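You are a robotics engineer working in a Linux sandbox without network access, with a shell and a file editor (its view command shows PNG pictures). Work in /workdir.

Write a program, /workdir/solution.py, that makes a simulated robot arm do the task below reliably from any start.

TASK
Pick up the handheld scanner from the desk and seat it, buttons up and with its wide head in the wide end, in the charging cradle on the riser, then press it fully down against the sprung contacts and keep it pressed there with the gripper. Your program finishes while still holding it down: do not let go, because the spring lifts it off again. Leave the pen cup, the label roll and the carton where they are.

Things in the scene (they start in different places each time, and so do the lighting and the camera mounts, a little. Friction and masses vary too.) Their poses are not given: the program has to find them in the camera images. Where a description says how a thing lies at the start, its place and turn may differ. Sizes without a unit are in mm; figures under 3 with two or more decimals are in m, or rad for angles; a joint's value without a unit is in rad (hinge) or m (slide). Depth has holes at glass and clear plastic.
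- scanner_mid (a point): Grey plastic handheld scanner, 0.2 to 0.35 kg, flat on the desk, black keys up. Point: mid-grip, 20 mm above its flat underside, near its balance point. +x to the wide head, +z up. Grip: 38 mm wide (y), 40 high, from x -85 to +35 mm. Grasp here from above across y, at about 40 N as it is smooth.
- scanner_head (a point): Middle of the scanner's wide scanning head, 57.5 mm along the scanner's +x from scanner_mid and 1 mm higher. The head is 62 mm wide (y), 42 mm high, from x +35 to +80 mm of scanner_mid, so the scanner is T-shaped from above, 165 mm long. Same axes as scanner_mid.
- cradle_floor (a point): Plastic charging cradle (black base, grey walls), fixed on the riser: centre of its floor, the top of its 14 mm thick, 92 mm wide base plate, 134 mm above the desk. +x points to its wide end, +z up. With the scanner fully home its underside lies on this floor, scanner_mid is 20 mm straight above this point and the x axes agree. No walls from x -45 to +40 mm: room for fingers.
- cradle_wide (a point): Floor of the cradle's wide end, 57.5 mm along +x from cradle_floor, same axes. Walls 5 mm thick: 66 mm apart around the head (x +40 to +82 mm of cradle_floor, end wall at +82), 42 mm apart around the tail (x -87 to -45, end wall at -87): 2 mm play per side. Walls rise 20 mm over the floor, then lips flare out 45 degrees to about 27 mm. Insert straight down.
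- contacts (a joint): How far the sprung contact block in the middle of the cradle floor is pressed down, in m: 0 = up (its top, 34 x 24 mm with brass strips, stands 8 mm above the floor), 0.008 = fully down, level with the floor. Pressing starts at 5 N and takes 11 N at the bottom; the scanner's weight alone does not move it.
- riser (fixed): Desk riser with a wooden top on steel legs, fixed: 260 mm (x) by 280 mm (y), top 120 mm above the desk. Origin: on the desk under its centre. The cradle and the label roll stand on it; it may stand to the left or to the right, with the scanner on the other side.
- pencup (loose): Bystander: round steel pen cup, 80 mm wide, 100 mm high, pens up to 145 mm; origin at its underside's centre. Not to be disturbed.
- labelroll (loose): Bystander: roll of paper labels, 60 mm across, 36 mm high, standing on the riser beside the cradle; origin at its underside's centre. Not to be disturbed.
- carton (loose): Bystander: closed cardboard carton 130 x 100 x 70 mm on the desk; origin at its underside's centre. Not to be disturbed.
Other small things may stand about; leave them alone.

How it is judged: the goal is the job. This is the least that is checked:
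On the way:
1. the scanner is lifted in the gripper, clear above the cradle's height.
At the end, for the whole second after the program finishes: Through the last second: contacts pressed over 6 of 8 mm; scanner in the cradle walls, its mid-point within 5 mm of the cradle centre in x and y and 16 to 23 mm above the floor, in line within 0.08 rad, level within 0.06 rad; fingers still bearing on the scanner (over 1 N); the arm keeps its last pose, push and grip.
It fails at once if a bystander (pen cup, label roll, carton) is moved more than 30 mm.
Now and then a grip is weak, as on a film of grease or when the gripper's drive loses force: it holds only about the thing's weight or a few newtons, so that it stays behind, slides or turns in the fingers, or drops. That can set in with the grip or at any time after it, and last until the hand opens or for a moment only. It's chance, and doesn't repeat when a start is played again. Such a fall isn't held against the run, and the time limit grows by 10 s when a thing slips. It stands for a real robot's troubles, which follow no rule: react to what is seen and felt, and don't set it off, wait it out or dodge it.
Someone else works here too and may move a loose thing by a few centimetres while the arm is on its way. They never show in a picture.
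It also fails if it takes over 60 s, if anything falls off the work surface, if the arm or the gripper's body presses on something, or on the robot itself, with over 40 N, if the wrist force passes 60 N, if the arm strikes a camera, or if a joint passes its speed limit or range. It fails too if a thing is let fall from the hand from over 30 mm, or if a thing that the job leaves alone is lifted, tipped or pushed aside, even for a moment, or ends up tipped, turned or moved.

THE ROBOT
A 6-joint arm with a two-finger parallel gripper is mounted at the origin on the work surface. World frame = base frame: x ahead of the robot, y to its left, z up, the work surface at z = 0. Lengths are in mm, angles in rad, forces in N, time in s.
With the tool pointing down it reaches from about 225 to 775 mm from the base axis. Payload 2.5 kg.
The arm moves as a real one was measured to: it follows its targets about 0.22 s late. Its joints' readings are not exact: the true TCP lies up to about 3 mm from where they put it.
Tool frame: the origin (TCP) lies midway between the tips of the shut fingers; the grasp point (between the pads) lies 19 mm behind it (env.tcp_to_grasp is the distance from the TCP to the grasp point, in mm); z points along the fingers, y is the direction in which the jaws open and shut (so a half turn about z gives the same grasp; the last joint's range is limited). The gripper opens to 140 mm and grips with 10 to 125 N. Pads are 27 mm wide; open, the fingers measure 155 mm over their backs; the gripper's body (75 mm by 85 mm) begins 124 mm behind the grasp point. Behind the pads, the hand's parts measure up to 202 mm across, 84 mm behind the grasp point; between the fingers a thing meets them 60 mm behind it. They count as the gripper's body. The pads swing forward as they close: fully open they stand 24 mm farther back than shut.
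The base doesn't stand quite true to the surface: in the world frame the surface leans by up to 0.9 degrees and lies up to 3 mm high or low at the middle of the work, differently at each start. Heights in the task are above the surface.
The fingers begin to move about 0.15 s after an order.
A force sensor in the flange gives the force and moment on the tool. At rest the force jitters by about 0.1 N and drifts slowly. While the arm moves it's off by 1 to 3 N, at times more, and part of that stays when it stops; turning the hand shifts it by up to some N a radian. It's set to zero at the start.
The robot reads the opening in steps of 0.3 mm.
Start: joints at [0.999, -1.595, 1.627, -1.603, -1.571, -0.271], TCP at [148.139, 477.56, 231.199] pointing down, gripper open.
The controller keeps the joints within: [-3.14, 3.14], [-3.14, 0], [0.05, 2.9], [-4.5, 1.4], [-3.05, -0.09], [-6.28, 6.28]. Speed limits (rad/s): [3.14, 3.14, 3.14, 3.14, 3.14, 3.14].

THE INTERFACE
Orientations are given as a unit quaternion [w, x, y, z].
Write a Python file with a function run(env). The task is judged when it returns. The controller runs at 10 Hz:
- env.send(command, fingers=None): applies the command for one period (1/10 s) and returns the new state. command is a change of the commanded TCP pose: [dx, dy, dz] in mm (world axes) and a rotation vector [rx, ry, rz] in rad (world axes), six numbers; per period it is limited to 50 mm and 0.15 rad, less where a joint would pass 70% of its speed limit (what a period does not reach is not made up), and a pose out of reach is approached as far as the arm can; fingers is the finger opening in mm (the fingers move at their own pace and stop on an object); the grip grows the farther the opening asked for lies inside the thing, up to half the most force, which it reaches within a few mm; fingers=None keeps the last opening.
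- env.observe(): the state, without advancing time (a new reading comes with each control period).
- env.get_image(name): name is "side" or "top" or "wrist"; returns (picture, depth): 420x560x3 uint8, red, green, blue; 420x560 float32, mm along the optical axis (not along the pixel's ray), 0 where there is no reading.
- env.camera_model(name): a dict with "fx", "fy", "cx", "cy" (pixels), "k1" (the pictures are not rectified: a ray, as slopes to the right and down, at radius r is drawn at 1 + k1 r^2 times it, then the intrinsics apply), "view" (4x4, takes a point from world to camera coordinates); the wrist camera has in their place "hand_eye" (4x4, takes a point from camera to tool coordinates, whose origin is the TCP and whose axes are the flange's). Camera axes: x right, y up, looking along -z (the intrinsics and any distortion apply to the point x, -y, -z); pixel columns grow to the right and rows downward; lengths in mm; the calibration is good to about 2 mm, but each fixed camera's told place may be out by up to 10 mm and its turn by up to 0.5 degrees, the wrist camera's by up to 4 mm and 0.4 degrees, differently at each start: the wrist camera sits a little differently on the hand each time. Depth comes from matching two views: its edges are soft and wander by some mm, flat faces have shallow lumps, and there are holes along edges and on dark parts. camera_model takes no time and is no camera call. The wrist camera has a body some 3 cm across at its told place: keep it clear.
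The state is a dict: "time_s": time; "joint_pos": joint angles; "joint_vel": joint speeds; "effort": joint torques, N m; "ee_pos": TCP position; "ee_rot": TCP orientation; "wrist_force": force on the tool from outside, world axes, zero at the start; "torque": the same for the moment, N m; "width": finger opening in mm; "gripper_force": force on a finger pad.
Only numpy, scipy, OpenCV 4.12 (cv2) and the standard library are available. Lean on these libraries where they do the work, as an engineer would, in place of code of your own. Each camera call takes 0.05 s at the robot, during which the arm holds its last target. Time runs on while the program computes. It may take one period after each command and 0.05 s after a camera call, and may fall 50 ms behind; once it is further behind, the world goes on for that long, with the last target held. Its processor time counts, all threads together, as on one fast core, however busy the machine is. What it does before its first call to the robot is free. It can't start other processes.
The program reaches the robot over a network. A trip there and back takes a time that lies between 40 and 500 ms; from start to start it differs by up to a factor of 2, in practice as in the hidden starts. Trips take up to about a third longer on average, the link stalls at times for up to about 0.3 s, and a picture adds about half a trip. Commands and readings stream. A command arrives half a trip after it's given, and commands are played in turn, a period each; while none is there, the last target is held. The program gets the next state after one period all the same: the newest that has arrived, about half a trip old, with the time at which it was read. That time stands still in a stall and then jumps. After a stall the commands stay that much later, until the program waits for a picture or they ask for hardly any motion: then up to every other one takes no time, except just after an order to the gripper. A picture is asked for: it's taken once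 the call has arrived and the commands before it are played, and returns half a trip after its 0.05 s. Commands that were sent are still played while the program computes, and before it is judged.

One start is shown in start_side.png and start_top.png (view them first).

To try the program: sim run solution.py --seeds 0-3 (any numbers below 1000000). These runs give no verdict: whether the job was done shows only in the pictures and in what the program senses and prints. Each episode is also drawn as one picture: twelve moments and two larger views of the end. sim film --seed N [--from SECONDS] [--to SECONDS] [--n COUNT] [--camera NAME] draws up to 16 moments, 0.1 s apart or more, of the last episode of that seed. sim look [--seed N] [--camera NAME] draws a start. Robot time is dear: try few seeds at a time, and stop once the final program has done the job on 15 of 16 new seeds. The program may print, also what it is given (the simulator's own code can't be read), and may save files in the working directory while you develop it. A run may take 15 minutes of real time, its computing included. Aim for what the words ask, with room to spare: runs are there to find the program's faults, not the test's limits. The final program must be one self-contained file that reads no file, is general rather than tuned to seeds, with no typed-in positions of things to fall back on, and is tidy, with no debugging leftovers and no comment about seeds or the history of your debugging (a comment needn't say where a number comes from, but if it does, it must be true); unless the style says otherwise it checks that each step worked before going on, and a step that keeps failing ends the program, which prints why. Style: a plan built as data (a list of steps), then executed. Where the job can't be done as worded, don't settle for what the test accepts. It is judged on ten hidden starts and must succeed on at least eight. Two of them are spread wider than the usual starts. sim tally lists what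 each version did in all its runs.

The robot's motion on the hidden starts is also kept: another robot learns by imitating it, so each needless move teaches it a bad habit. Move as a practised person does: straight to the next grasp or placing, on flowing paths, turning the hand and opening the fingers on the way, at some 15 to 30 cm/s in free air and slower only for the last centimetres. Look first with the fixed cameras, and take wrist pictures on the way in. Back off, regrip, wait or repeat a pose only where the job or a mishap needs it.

View /workdir/start_side.png

View /workdir/start_top.png

```bash
cd /workdir; ls -la; sim --help; sim run --help; sim look --help; sim film --help; nproc; python3 -c "import numpy, scipy, cv2; print(numpy.__version__, scipy.__version__, cv2.__version__)"; python3 -c "import matplotlib"
```

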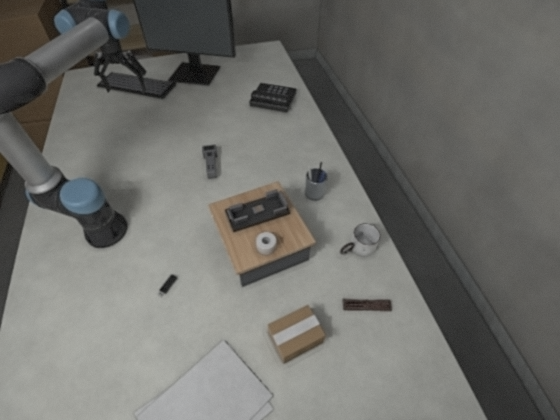

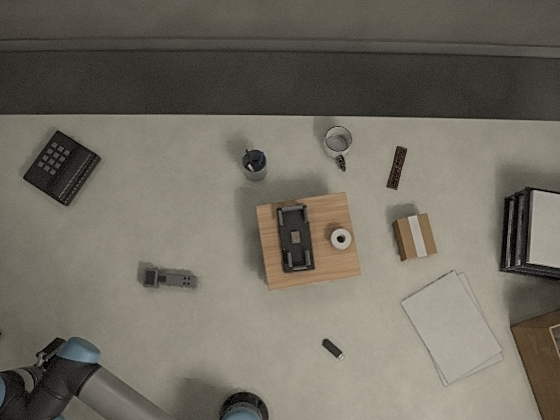

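```text
total 600
drwxr-xr-x  3 agent agent   4096 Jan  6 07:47 .
drwxr-xr-x 23 root  root    4096 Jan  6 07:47 ..
drwxr-xr-x  2 agent agent   4096 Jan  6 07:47 pics
-rw-r--r--  1 agent agent 279665 Jan  1  1970 start_side.png
-rw-r--r--  1 agent agent 317091 Jan  1  1970 start_top.png
usage: sim [-h] {run,look,film,tally} ...

positional arguments:
  {run,look,film,tally}

options:
  -h, --help            show this help message and exit
usage: sim run [-h] [--seeds SEEDS] [--film] program

positional arguments:
  program

options:
  -h, --help     show this help message and exit
  --seeds SEEDS
  --film
usage: sim look [-h] [--seed SEED] [--camera CAMERA]

options:
  -h, --help       show this help message and exit
  --seed SEED
  --camera CAMERA
usage: sim film [-h] [--seed SEED] [--from START] [--to STOP] [--n N]
                [--camera CAMERA]

options:
  -h, --help       show this help message and exit
  --seed SEED
  --from START
  --to STOP
  --n N
  --camera CAMERA
4
2.3.5 1.16.1 4.12.0
Traceback (most recent call last):
  File "<string>", line 1, in <module>
    import matplotlib
ModuleNotFoundError: No module named 'matplotlib'
```

```bash
cd /workdir; mkdir -p data; cat > probe.py <<'E'
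import numpy as np, pickle, time, os
def run(env):
    s=env.observe(); print(s); print(env.tcp_to_grasp, [a for a in dir(env) if not a.startswith('_')])
    d={'s':s}
    for n in ('top','side','wrist'):
        d[n]=env.get_image(n); d[n+'_m']=env.camera_model(n); print(n, env.observe()['time_s'], d[n+'_m'])
    k=len([f for f in os.listdir('/workdir/data') if f.startswith('p')])
    pickle.dump(d,open('/workdir/data/p%d.pkl'%k,'wb'))
E
sim run probe.py --seeds 0-1; ls data pics
```

```text
seed 0: ran (2.23 s)
  peaks (forces smoothed over 0.04 s; joint_speed as a share of its limit): {'wrist_N': 0.02, 'joint_speed': 0.0}
  printed:
    {'time_s': 0.0, 'joint_pos': array([ 0.998676, -1.594512,  1.627248, -1.603488, -1.5708  , -0.271356]), 'joint_vel': array([ 0.00054934, -0.00050104, -0.0016429 , -0.0002971 , -0.00146139,
            0.00021946]), 'effort': array([ 4.58081316e-03, -2.27715878e+01, -2.36871156e+01, -2.62935508e+00,
           -1.35514837e-02,  3.60080818e-03]), 'ee_pos': array([148.13807955, 477.53775312, 231.17983608]), 'ee_rot': array([ 9.59995050e-06,  8.05062205e-01,  5.93190395e-01, -2.00606641e-05]), 'wrist_force': array([0., 0., 0.]), 'torque': array([-3.79422316e-05, -5.33859320e-04,  3.22937055e-04]), 'gripper_force': 0.0, 'width': 139.86}
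    18.8 ['PlanningError', 'camera_model', 'get_image', 'observe', 'send', 'tcp_to_grasp']
    top 0.2167 {'fx': 503.20478840794436, 'fy': 503.20478840794436, 'cx': 279.14979507782994, 'cy': 218.3300541546174, 'k1': -0.07273673662133673, 'view': array([[-1.01339865e-02, -9.99917352e-01, -7.91146345e-03,
            -1.15310362e+02],
           [ 9.81168576e-01, -1.14695264e-02,  1.92812542e-01,
            -6.20800705e+02],
           [-1.92887347e-01, -5.80851964e-03,  9.81203716e-01,
            -1.51664094e+03],
           [ 0.00000000e+00,  0.00000000e+00,  0.00000000e+00,
             1.00000000e+00]])}
    side 0.55 {'fx': 340.3892553041639, 'fy': 340.3892553041639, 'cx': 277.12464557447936, 'cy': 207.50577454120113, 'k1': -0.06437205902558721, 'view': array([[ 9.71162389e-01, -2.38416476e-01, -1.09452632e-03,
            -6.18794955e+02],
           [ 1.82797774e-01,  7.41642988e-01,  6.45407353e-01,
            -8.84954800e+01],
           [-1.53063999e-01, -6.26995424e-01,  7.63837778e-01,
            -1.19719624e+03],
           [ 0.00000000e+00,  0.00000000e+00,  0.00000000e+00,
             1.00000000e+00]])}
    wrist 0.85 {'fx': 442.1426252365242, 'fy': 442.1426252365242, 'cx': 279.2786169771657, 'cy': 213.70423420771542, 'k1': -0.0041711526702462405, 'hand_eye': array([[ 2.37215232e-05,  9.74936029e-01,  2.22485367e-01,
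             7.50231422e+01],
           [ 9.99999742e-01,  1.36671377e-04, -7.05517709e-04,
             3.78073914e-01],
           [-7.18242015e-04,  2.22485326e-01, -9.74935774e-01,
            -2.24399162e+02],
           [ 0.00000000e+00,  0.00000000e+00,  0.00000000e+00,
             1.00000000e+00]])}
seed 1: ran (2.16 s)
  peaks (forces smoothed over 0.04 s; joint_speed as a share of its limit): {'wrist_N': 0.02, 'joint_speed': 0.0}
  printed:
    {'time_s': 0.0, 'joint_pos': array([ 0.9987  , -1.594488,  1.6272  , -1.603524, -1.570788, -0.271284]), 'joint_vel': array([-0.00017448,  0.00022707, -0.0014587 ,  0.00037055,  0.00082978,
            0.00105589]), 'effort': array([-3.46252781e-01, -2.21664599e+01, -2.37182377e+01, -2.65531835e+00,
           -1.36435187e-02,  8.35809265e-03]), 'ee_pos': array([148.1400067 , 477.56972129, 231.19548051]), 'ee_rot': array([-6.67885483e-06,  8.05076442e-01,  5.93171074e-01,  5.84286882e-06]), 'wrist_force': array([0., 0., 0.]), 'torque': array([0.00618773, 0.00412492, 0.00233161]), 'gripper_force': 0.0, 'width': 139.86}
    18.8 ['PlanningError', 'camera_model', 'get_image', 'observe', 'send', 'tcp_to_grasp']
    top 0.2 {'fx': 503.20478840794436, 'fy': 503.20478840794436, 'cx': 279.14979507782994, 'cy': 218.3300541546174, 'k1': -0.07273673662133673, 'view': array([[-3.62327568e-02, -9.99287560e-01, -1.05621450e-02,
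            -7.58205492e+01],
           [ 9.81675830e-01, -3.75687911e-02,  1.86818498e-01,
            -6.14622138e+02],
           [-1.87082208e-01, -3.59965329e-03,  9.82337666e-01,
            -1.53892069e+03],
           [ 0.00000000e+00,  0.00000000e+00,  0.00000000e+00,
             1.00000000e+00]])}
    side 0.4917 {'fx': 340.3892553041639, 'fy': 340.3892553041639, 'cx': 277.12464557447936, 'cy': 207.50577454120113, 'k1': -0.06437205902558721, 'view': array([[ 9.63507967e-01, -2.65836421e-01, -3.13591349e-02,
            -6.13497301e+02],
           [ 2.26294685e-01,  7.46358740e-01,  6.25890842e-01,
            -1.17125769e+02],
           [-1.42979417e-01, -6.10147218e-01,  7.79279962e-01,
            -1.20299674e+03],
           [ 0.00000000e+00,  0.00000000e+00,  0.00000000e+00,
             1.00000000e+00]])}
    wrist 0.7833 {'fx': 442.1426252365242, 'fy': 442.1426252365242, 'cx': 279.2786169771657, 'cy': 213.70423420771542, 'k1': -0.0041711526702462405, 'hand_eye': array([[ 2.37215232e-05,  9.74936029e-01,  2.22485367e-01,
             7.50229167e+01],
           [ 9.99999742e-01,  1.36671377e-04, -7.05517709e-04,
             3.80146012e-01],
           [-7.18242015e-04,  2.22485326e-01, -9.74935774e-01,
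            -2.24399663e+02],
           [ 0.00000000e+00,  0.00000000e+00,  0.00000000e+00,
             1.00000000e+00]])}
2 run
data:
p0.pkl
p1.pkl

pics:
```

```bash
cd /workdir; for s in 2 3 4 5 6 7; do sim look --seed $s --camera top; done; ls -R . | head -40
```

```text
picture: /workdir/pics/look_1.png
picture: /workdir/pics/look_2.png
picture: /workdir/pics/look_3.png
picture: /workdir/pics/look_4.png
picture: /workdir/pics/look_5.png
picture: /workdir/pics/look_6.png
.:
data
pics
probe.py
start_side.png
start_top.png

./data:
p0.pkl
p1.pkl

./pics:
look_1.png
look_2.png
look_3.png
look_4.png
look_5.png
look_6.png
```

```bash
cd /workdir; cat > v1.py <<'E'
import cv2, numpy as np, pickle
ims=[cv2.imread(f'pics/look_{i}.png') for i in range(1,7)]
print(ims[0].shape)
cv2.imwrite('m.png',np.vstack([np.hstack(ims[:3]),np.hstack(ims[3:])]))
rows=[]
for k in (0,1):
    d=pickle.load(open(f'data/p{k}.pkl','rb'))
    r=[];r2=[]
    for n in ('top','side','wrist'):
        c,z=d[n]; r.append(c[...,::-1]); lo,hi=np.percentile(z[z>0],[2,80])
        v=cv2.applyColorMap(np.clip((z-lo)/(hi-lo)*255,0,255).astype('u1'),cv2.COLORMAP_JET); v[z==0]=0; r2.append(v)
    rows+= [np.hstack(r),np.hstack(r2)]
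cv2.imwrite('m2.png',np.vstack(rows))
E
python3 v1.py
```

View /workdir/m.png

View /workdir/m2.png

```text
(420, 560, 3)
```

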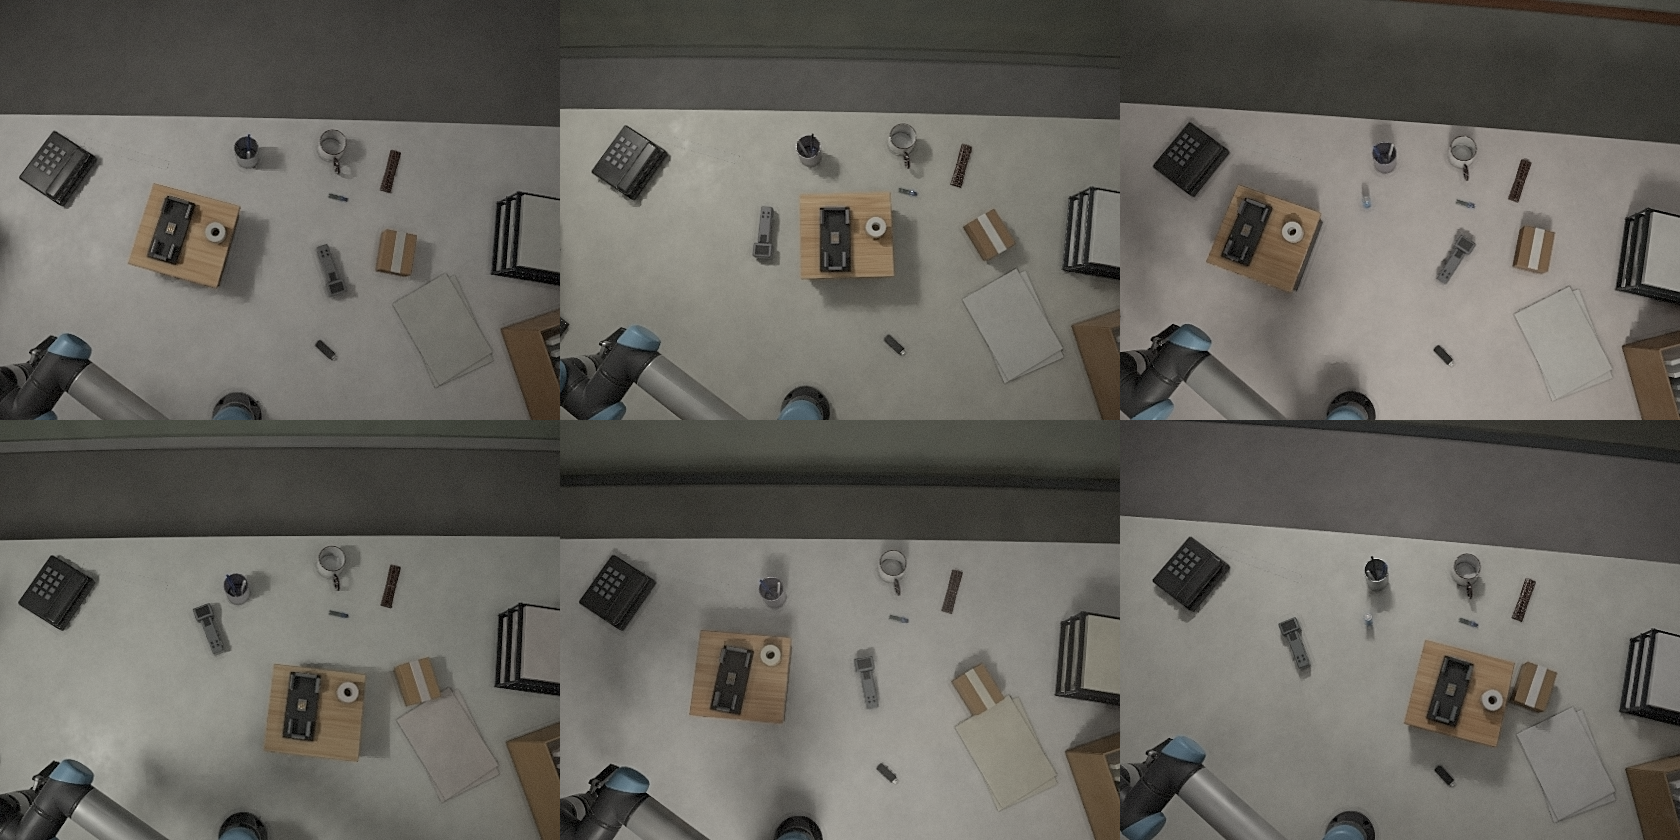

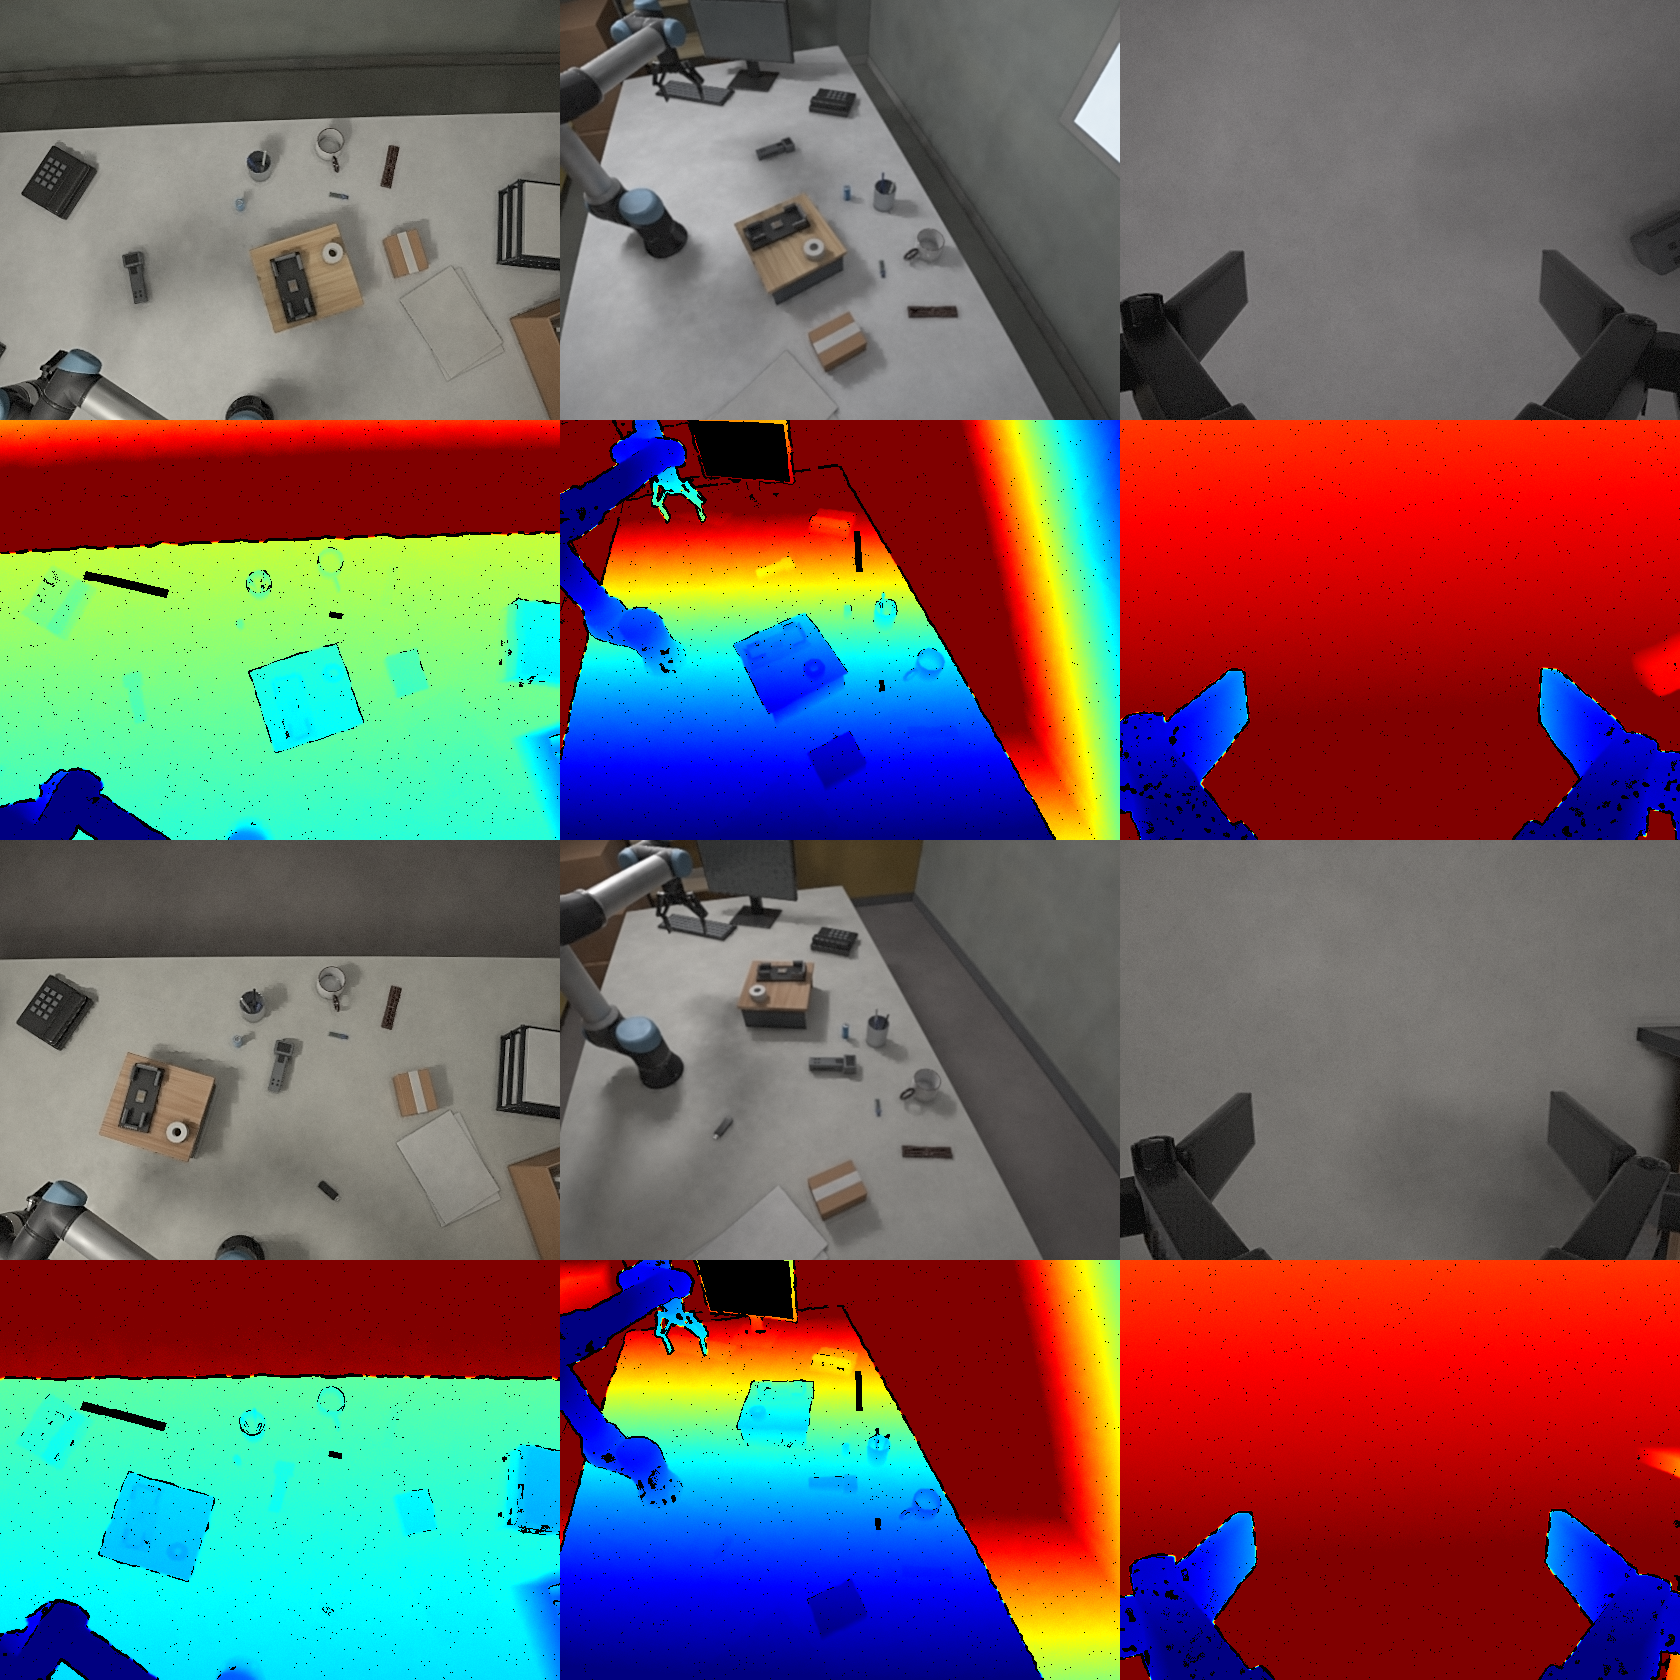

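```bash
cd /workdir; cat > lib0.py <<'E'
import numpy as np, cv2, pickle
from scipy.spatial.transform import Rotation as Rot
def rays(m):
    u,v=np.meshgrid(np.arange(560.),np.arange(420.))
    xd=(u-m['cx'])/m['fx']; yd=(v-m['cy'])/m['fy']; x,y=xd.copy(),yd.copy()
    for _ in range(8):
        f=1+m['k1']*(x*x+y*y); x=xd/f;y=yd/f
    return np.stack([x,-y,-np.ones_like(x)],-1)
def cloud(z,m,T):
    return (rays(m)*z[...,None])@T[:3,:3].T+T[:3,3]
def pose(s):
    T=np.eye(4); T[:3,:3]=Rot.from_quat(s['ee_rot'],scalar_first=True).as_matrix(); T[:3,3]=s['ee_pos']; return T
def jet(h,lo,hi):
    v=cv2.applyColorMap(np.clip(np.nan_to_num((h-lo)/(hi-lo))*255,0,255).astype('u1'),cv2.COLORMAP_JET); v[np.isnan(h)]=0; return v
E
cat > v2.py <<'E'
from lib0 import *
rows=[]
for k in (0,1):
    d=pickle.load(open(f'data/p{k}.pkl','rb'))
    for n in ('top','side'):
        c,z=d[n]; m=d[n+'_m']; T=np.linalg.inv(m['view']); print(T[:3,3])
        P=cloud(z,m,T); ok=(z>0)&(abs(P[...,2])<20)&(P[...,0]>150)&(P[...,0]<800)&(abs(P[...,1])<600)
        Q=P[ok]
        for t in (20,8,5):
            A=np.c_[Q[:,:2],np.ones(len(Q))]; co=np.linalg.lstsq(A,Q[:,2],rcond=None)[0]; r=Q[:,2]-A@co; Q=Q[abs(r)<t]
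        print(n,co,r.std())
        h=P[...,2]-P[...,0]*co[0]-P[...,1]*co[1]-co[2]; h[z==0]=np.nan
        sl=np.s_[110:350,90:390]
        f=lambda a:cv2.resize(a[sl],None,fx=2,fy=2,interpolation=cv2.INTER_NEAREST)
        rows.append(np.hstack([f(c[...,::-1]),f(jet(h,-10,60)),f(jet(h,105,175))]))
cv2.imwrite('m.png',np.vstack(rows))
E
python3 v2.py
```

View /workdir/m.png

```text
[ 312.70782903 -104.39672326 1625.76171641]
top [-0.01519108  0.00587374  5.14560683] 3.6327356367782513
[ 445.61070321 -809.67719922  991.54045367]
side [-1.76093517e-02 -2.97242372e-03  3.98052329e+00] 2.6576271851349866
[ 315.40074239 -131.23056047 1606.91961531]
top [-2.38492911e-03  9.41941917e-03  8.20667756e+00] 3.5761815408197792
[ 433.87951977 -832.53542264  970.90205973]
side [-0.00847995  0.01127913  6.67690535] 2.6438663317075535
```

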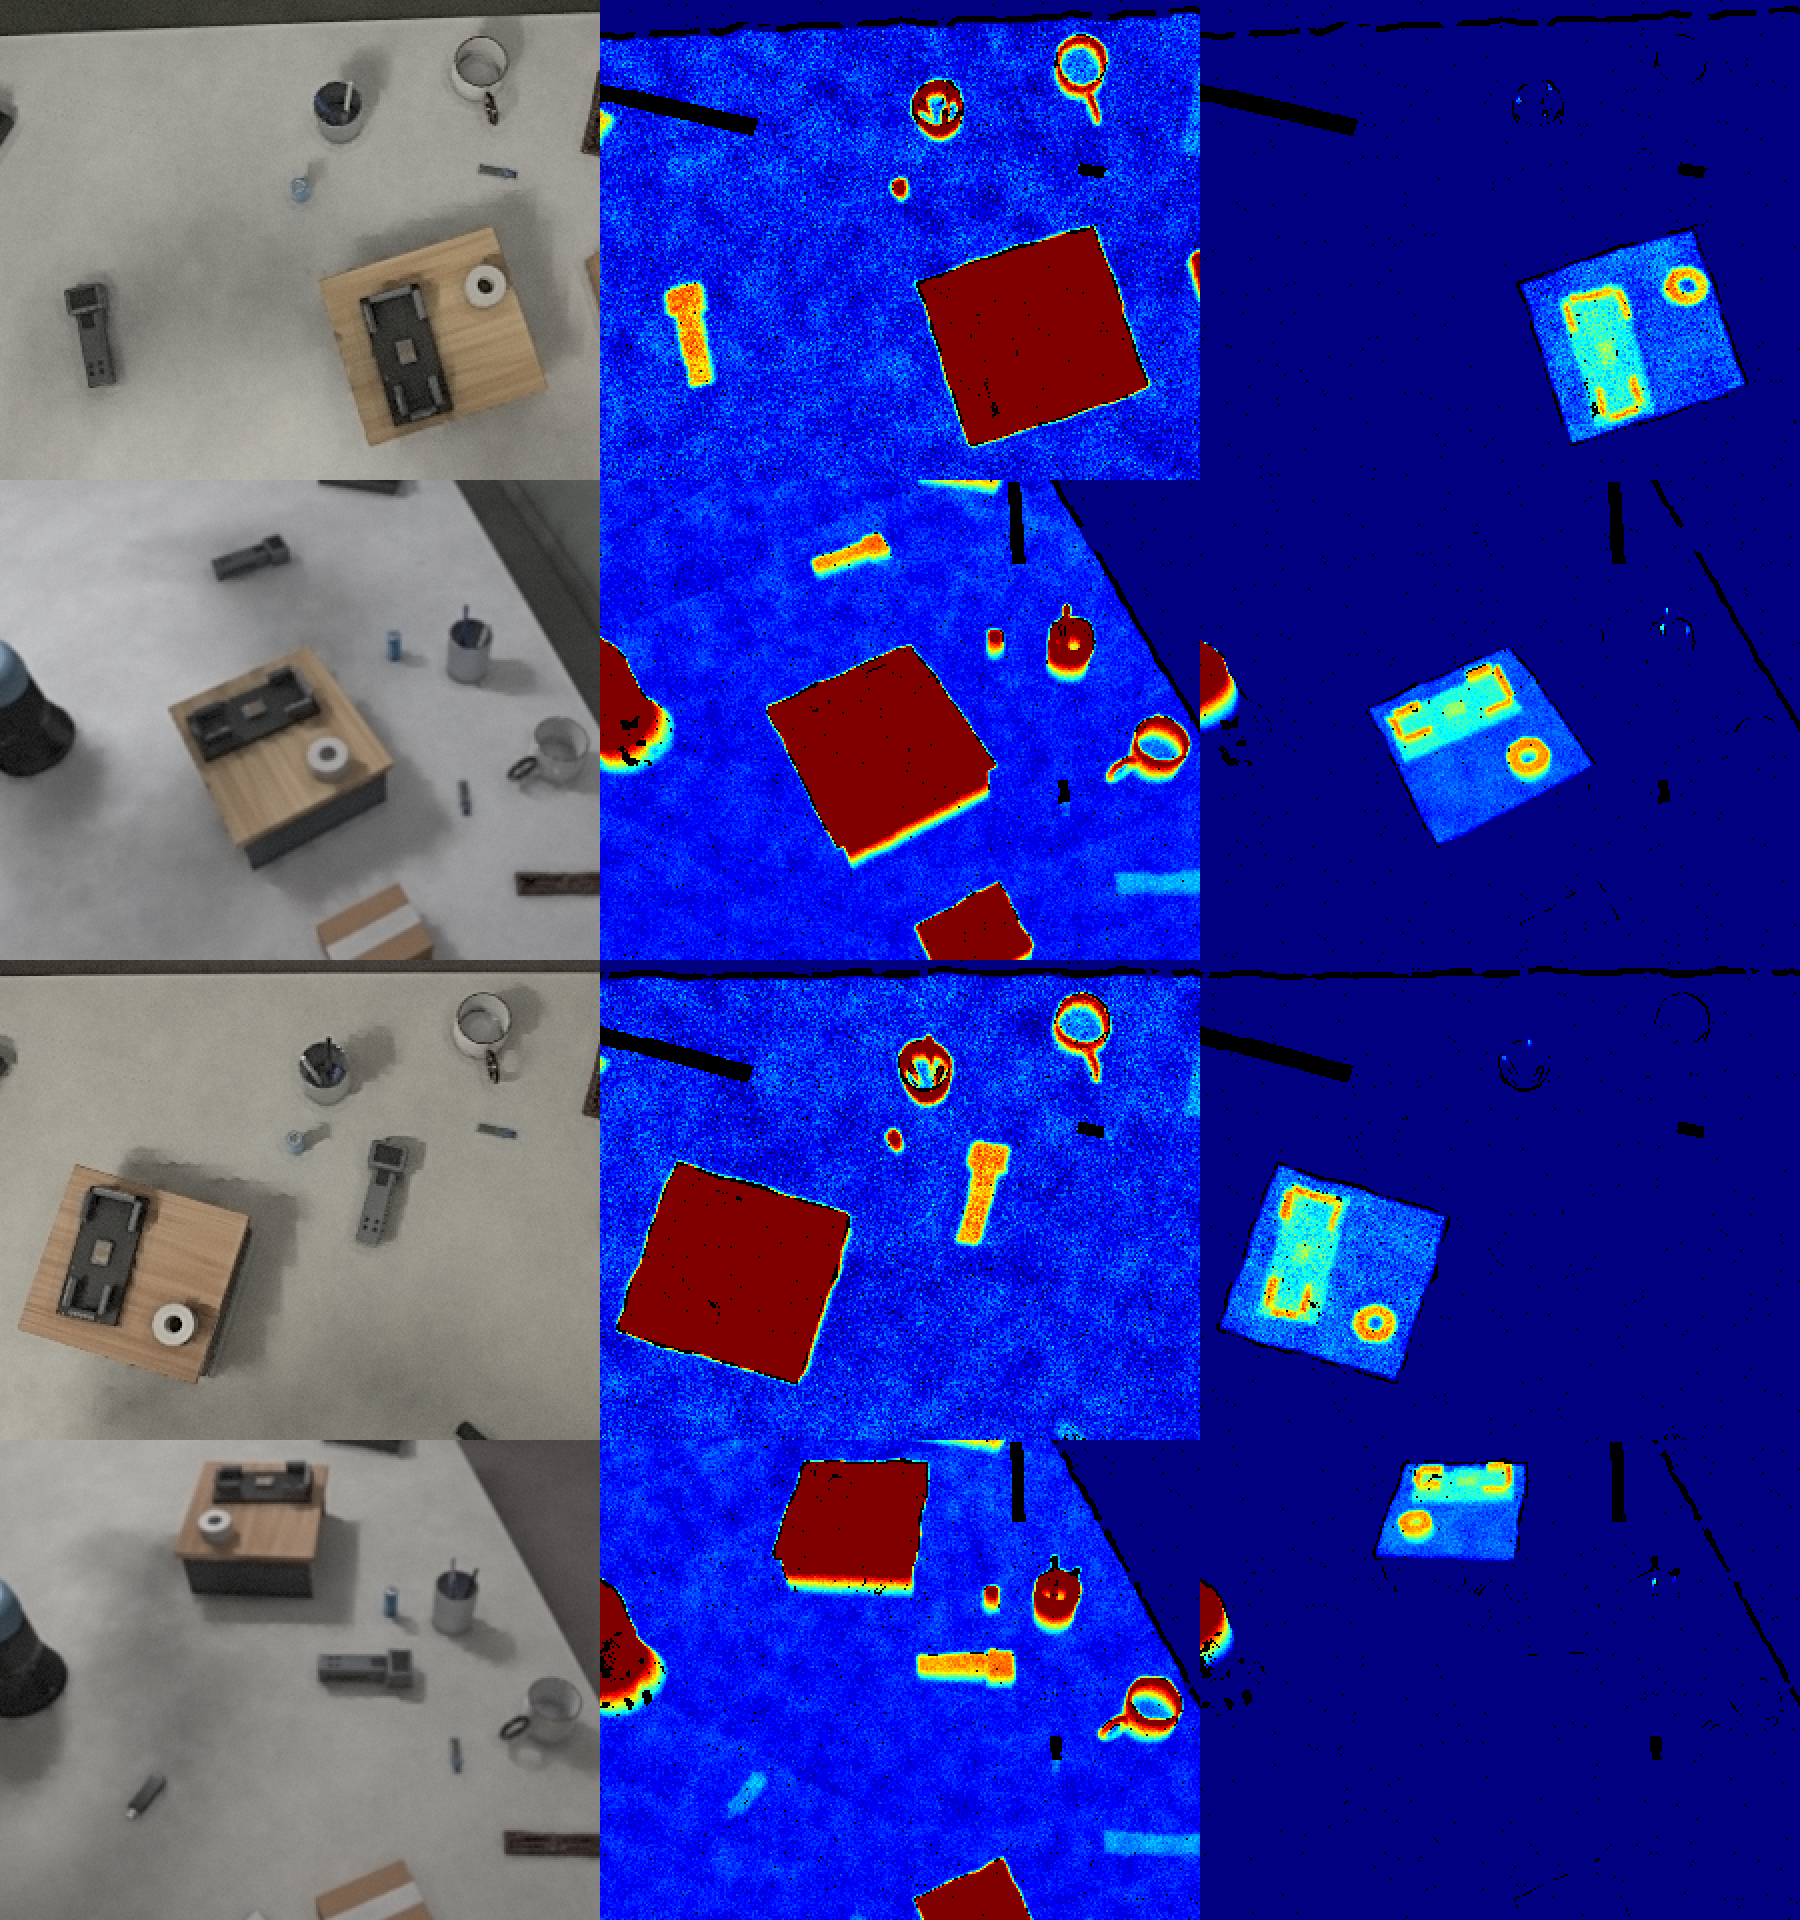

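```bash
cd /workdir; cat > coarse.py <<'E'
import numpy as np, cv2, pickle, time
from scipy.spatial.transform import Rotation as Rot
def rays(m):
    u,v=np.meshgrid(np.arange(560.),np.arange(420.))
    xd=(u-m['cx'])/m['fx']; yd=(v-m['cy'])/m['fy']; x,y=xd.copy(),yd.copy()
    for _ in range(5):
        f=1+m['k1']*(x*x+y*y); x=xd/f;y=yd/f
    return np.stack([x,-y,-np.ones_like(x)],-1)
def cloud(z,m,T):
    return ((rays(m)*z[...,None])@T[:3,:3].T+T[:3,3])[z>0]
def pose(s):
    T=np.eye(4); T[:3,:3]=Rot.from_quat(s['ee_rot'],scalar_first=True).as_matrix(); T[:3,3]=s['ee_pos']; return T
def desk(P):
    Q=P[(abs(P[:,2])<30)&(P[:,0]>150)&(P[:,0]<800)&(abs(P[:,1])<600)][::5]
    for t in (15,8,6,6):
        A=np.c_[Q[:,:2],np.ones(len(Q))]; co=np.linalg.lstsq(A,Q[:,2],rcond=None)[0]; r=Q[:,2]-A@co; Q=Q[abs(r)<t]
    return co
def hmap(P,h,lo,hi,cell):
    n=np.ceil((np.array(hi)-lo)/cell).astype(int); ij=np.floor((P[:,:2]-lo)/cell).astype(int); ok=((ij>=0)&(ij<n)).all(1)
    k=ij[ok,0]*n[1]+ij[ok,1]
    s=np.bincount(k,h[ok],n.prod()).reshape(n).astype('f4'); c=np.bincount(k,None,n.prod()).reshape(n).astype('f4')
    s=cv2.GaussianBlur(s,(0,0),.6); c=cv2.GaussianBlur(c,(0,0),.6)
    return s/np.maximum(c,1e-6), c>.02
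def box(x,y,x0,x1,w): return (x>x0)&(x<x1)&(abs(y)<w/2)
def sc(x,y): return 40.*(box(x,y,-85,80,38)|box(x,y,35,80,62))
def cr(x,y):
    w=(box(x,y,40,92,86)&~box(x,y,0,83,68))|(box(x,y,-97,-45,62)&~box(x,y,-88,0,44))
    return 14.*box(x,y,-100,95,92)+22.*w+8.*box(x,y,-17,17,24)
def match(H,lo,cell,fn,hx,hy):
    r=int(np.hypot(hx,hy)/cell); g=np.arange(-r,r+1)*cell; X,Y=np.meshgrid(g,g,indexing='ij'); out=[]
    for a in np.arange(0,2*np.pi,np.pi/36):
        x=np.cos(a)*X+np.sin(a)*Y; y=-np.sin(a)*X+np.cos(a)*Y
        m=box(x,y,-hx,hx,2*hy).astype('f4'); t=cv2.GaussianBlur(fn(x,y).astype('f4'),(0,0),.7)
        R=cv2.matchTemplate(H,t,cv2.TM_SQDIFF,mask=m)/m.sum(); i,j=np.unravel_index(R.argmin(),R.shape)
        out.append((np.sqrt(R[i,j]),lo[0]+(i+r+.5)*cell,lo[1]+(j+r+.5)*cell,a))
    return min(out)
def look(z,m):
    P=cloud(z,m,np.linalg.inv(m['view'])); co=desk(P); h=P[:,2]-P[:,:2]@co[:2]-co[2]
    lo=np.array([100,-600.]); H,ok=hmap(P,h,lo,[900,600],4)
    return co,match(np.clip(H,0,80),lo,4,sc,100,45),match(np.clip(H-120,-5,60),lo,4,cr,105,55)
if __name__=='__main__':
    for k in (0,1):
        d=pickle.load(open(f'data/p{k}.pkl','rb'))
        for n in ('top','side'):
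            t=time.time(); print(look(d[n][1],d[n+'_m']),time.time()-t)
E
python3 coarse.py
sed '/^if __name__/,$d' coarse.py > probe2.py; cat >> probe2.py <<'E'
def run(env):
    import os
    log=[];pics=[]
    s=env.observe(); T=pose(s); cmd=np.r_[T[:3,3],np.arctan2(T[1,0],T[0,0])]
    def send(q,f=None):
        nonlocal cmd
        d=q-cmd; s=env.send([*d[:3],0,0,d[3]],f); cmd=q.copy(); log.append((cmd.copy(),f,s)); return s
    def move(q,v=250,f=None,ease=True):
        q=np.array(q,float); a=cmd.copy(); n=int(max(np.linalg.norm(q[:3]-a[:3])/v,abs(q[3]-a[3])/1.3)*15)+1
        for i in range(1,n+1):
            u=i/n; send(a+(q-a)*(u*u*(3-2*u) if ease else u),f)
    def wait(n,f=None):
        for _ in range(n): send(cmd,f)
    def pic(tag,n='wrist'):
        b=env.observe(); c,z=env.get_image(n); pics.append(dict(tag=tag,c=c,z=z,m=env.camera_model(n),s=env.observe(),b=b,i=len(log),cmd=cmd.copy())); return pics[-1]
    p=pic('top','top'); co,S,C=look(p['z'],p['m']); print(co,S,C)
    near=lambda a,b:b+(a-b+np.pi/2)%np.pi-np.pi/2
    ys=near(S[3],cmd[3]); yc=ys+(C[3]-S[3]+np.pi)%(2*np.pi)-np.pi
    try:
        move([C[1],C[2],240,near(C[3],cmd[3])],f=80); wait(8); pic('cr_empty')
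        move([S[1],S[2],220,ys]); move([S[1],S[2],130,ys],ease=False,v=200); pic('sc_moving'); wait(8); p=pic('sc_130')
        P=cloud(p['z'],p['m'],pose(p['s'])@p['m']['hand_eye']); P=P[P[:,2]<70]; z0=np.median(P[:,2]); lo=np.array(S[1:3])-150
        H,ok=hmap(P,P[:,2]-z0,lo,lo+300,1.5); S2=match(H,lo,1.5,sc,100,45); print(z0,S2); ys=near(S2[3],ys)
        move([S2[1]+40,S2[2]+40,130,ys]); wait(6); move([S2[1],S2[2],130,ys],v=150,ease=False); pic('sc_lat_moving'); wait(8); pic('sc_130b')
        move([S2[1],S2[2],z0+70,ys]); wait(6); pic('sc_70')
        move([S2[1],S2[2],z0+10,ys],v=100); wait(5)
        for f in (44,40,38,37,36,35,34,33,30,35): wait(8,f); print(f,log[-1][2]['width'],log[-1][2]['gripper_force'])
        wait(3,33); pic('gripped')
        move([S2[1],S2[2],220,ys]); wait(6); pic('lifted')
        d=np.array(S2[1:3])-C[1:3]; d/=np.linalg.norm(d)
        move([*(C[1:3]+d*100),220,yc]); wait(6); pic('cr_100')
        move([*(C[1:3]+d*50),220,yc]); wait(6); pic('cr_50')
        move([*C[1:3],220,yc]); wait(6); pic('cr_0')
        move([*C[1:3],190,yc]); wait(6); pic('cr_low')
    finally:
        k=len([f for f in os.listdir('/workdir/data') if f.startswith('q')])
        pickle.dump((log,pics),open('/workdir/data/q%d.pkl'%k,'wb'))
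E
```

```text
(array([-0.01532203,  0.00568333,  5.18505967]), (np.float32(5.8595448), np.float64(446.0), np.float64(370.0), np.float64(0.2617993877991494)), (np.float32(4.6227045), np.float64(394.0), np.float64(-134.0), np.float64(0.2617993877991494))) 0.9999372959136963
(array([-1.73328255e-02, -2.53820069e-03,  3.76095316e+00]), (np.float32(11.900392), np.float64(458.0), np.float64(354.0), np.float64(0.17453292519943295)), (np.float32(5.872402), np.float64(402.0), np.float64(-146.0), np.float64(0.2617993877991494))) 0.9516921043395996
(array([-2.68949045e-03,  9.60146687e-03,  8.31649364e+00]), (np.float32(4.9275174), np.float64(602.0), np.float64(-122.0), np.float64(6.021385919380437)), (np.float32(4.7194653), np.float64(494.0), np.float64(286.0), np.float64(6.1086523819801535))) 0.9685811996459961
(array([-0.00806262,  0.01186261,  6.37300713]), (np.float32(9.949592), np.float64(594.0), np.float64(-118.0), np.float64(6.021385919380437)), (np.float32(6.937208), np.float64(482.0), np.float64(290.0), np.float64(6.1086523819801535))) 0.919302225112915
```

```bash
cd /workdir; sim run probe2.py --seeds 0; cat > v3.py <<'E'
from lib0 import *
import sys
log,pics=pickle.load(open(sys.argv[1],'rb'))
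ims=[]
for p in pics[1:]:
    c=(255*(p['c'][...,::-1]/255.)**.7).astype('u1').copy(); cv2.putText(c,p['tag'],(5,20),0,.7,(0,255,255),2)
    P=cloud(p['z'],p['m'],pose(p['s'])@p['m']['hand_eye']); h=P[...,2].copy(); h[p['z']==0]=np.nan
    lo=-10 if p['tag'][:2] in('sc','gr') else 110
    ims.append(np.hstack([c,jet(h,lo,lo+(70 if lo<0 or p['tag']=='cr_empty' else 150))]))
    print(p['tag'],p['b']['time_s'],p['s']['time_s'],p['s']['ee_pos'].round(1),p['cmd'].round(1))
while len(ims)%2: ims.append(ims[0]*0)
cv2.imwrite('m.png',np.vstack(ims[:4]));cv2.imwrite('m2.png',np.vstack(ims[4:8]));cv2.imwrite('m3.png',np.vstack(ims[8:]))
E
python3 v3.py data/q0.pkl
```

```text
seed 0: ran (34.18 s, 0.87 s of it while the program computed)
  peaks (forces smoothed over 0.04 s; joint_speed as a share of its limit): {'wrist_N': 6.3, 'joint_speed': 0.18}
  printed:
    [-2.68949045e-03  9.60146687e-03  8.31649364e+00] (np.float32(4.9275174), np.float64(602.0), np.float64(-122.0), np.float64(6.021385919380437)) (np.float32(4.7194653), np.float64(494.0), np.float64(286.0), np.float64(6.1086523819801535))
    3.3951272054686683 (np.float32(5.996417), np.float64(596.75), np.float64(-122.75), np.float64(6.021385919380437))
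    44 43.956 0.0
    40 39.96 0.32997529953718185
    38 38.295 5.481572225689888
    37 37.629000000000005 16.129745543003082
    36 36.963 28.27009230852127
    35 36.63 41.097697019577026
    34 35.964000000000006 54.26506935706129
    33 35.631 61.11935449676821
    30 35.631 61.11927064543124
    35 35.631 61.11956408713013
seed 0 drawn, picture: /workdir/pics/film_3_0.png
1 run
cr_empty 4.0417 4.35 [494. 286. 240.] [ 4.94e+02  2.86e+02  2.40e+02 -2.00e-01]
sc_moving 7.6583 7.9917 [ 602.1 -122.   140.7] [ 6.02e+02 -1.22e+02  1.30e+02 -3.00e-01]
sc_130 8.775 9.1083 [ 602. -122.  130.] [ 6.02e+02 -1.22e+02  1.30e+02 -3.00e-01]
sc_lat_moving 10.9417 11.2917 [ 602.8 -116.9  130.1] [ 5.968e+02 -1.228e+02  1.300e+02 -3.000e-01]
sc_130b 12.0833 12.4 [ 596.8 -122.7  130. ] [ 5.968e+02 -1.228e+02  1.300e+02 -3.000e-01]
sc_70 13.4167 13.7083 [ 596.7 -122.7   73.4] [ 5.968e+02 -1.228e+02  7.340e+01 -3.000e-01]
gripped 23.5 23.8167 [ 597.  -122.8   13.9] [ 5.968e+02 -1.228e+02  1.340e+01 -3.000e-01]
lifted 25.7417 26.1917 [ 596.6 -122.7  219.7] [ 5.968e+02 -1.228e+02  2.200e+02 -3.000e-01]
cr_100 28.75 29.1083 [518.3 189.  219.8] [ 5.184e+02  1.890e+02  2.200e+02 -2.000e-01]
cr_50 30.0083 30.4083 [506.1 237.5 219.8] [ 5.062e+02  2.375e+02  2.200e+02 -2.000e-01]
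cr_0 31.2833 31.6417 [493.9 285.9 219.7] [ 4.94e+02  2.86e+02  2.20e+02 -2.00e-01]
cr_low 32.425 32.8 [493.9 286.  189.8] [ 4.94e+02  2.86e+02  1.90e+02 -2.00e-01]
```

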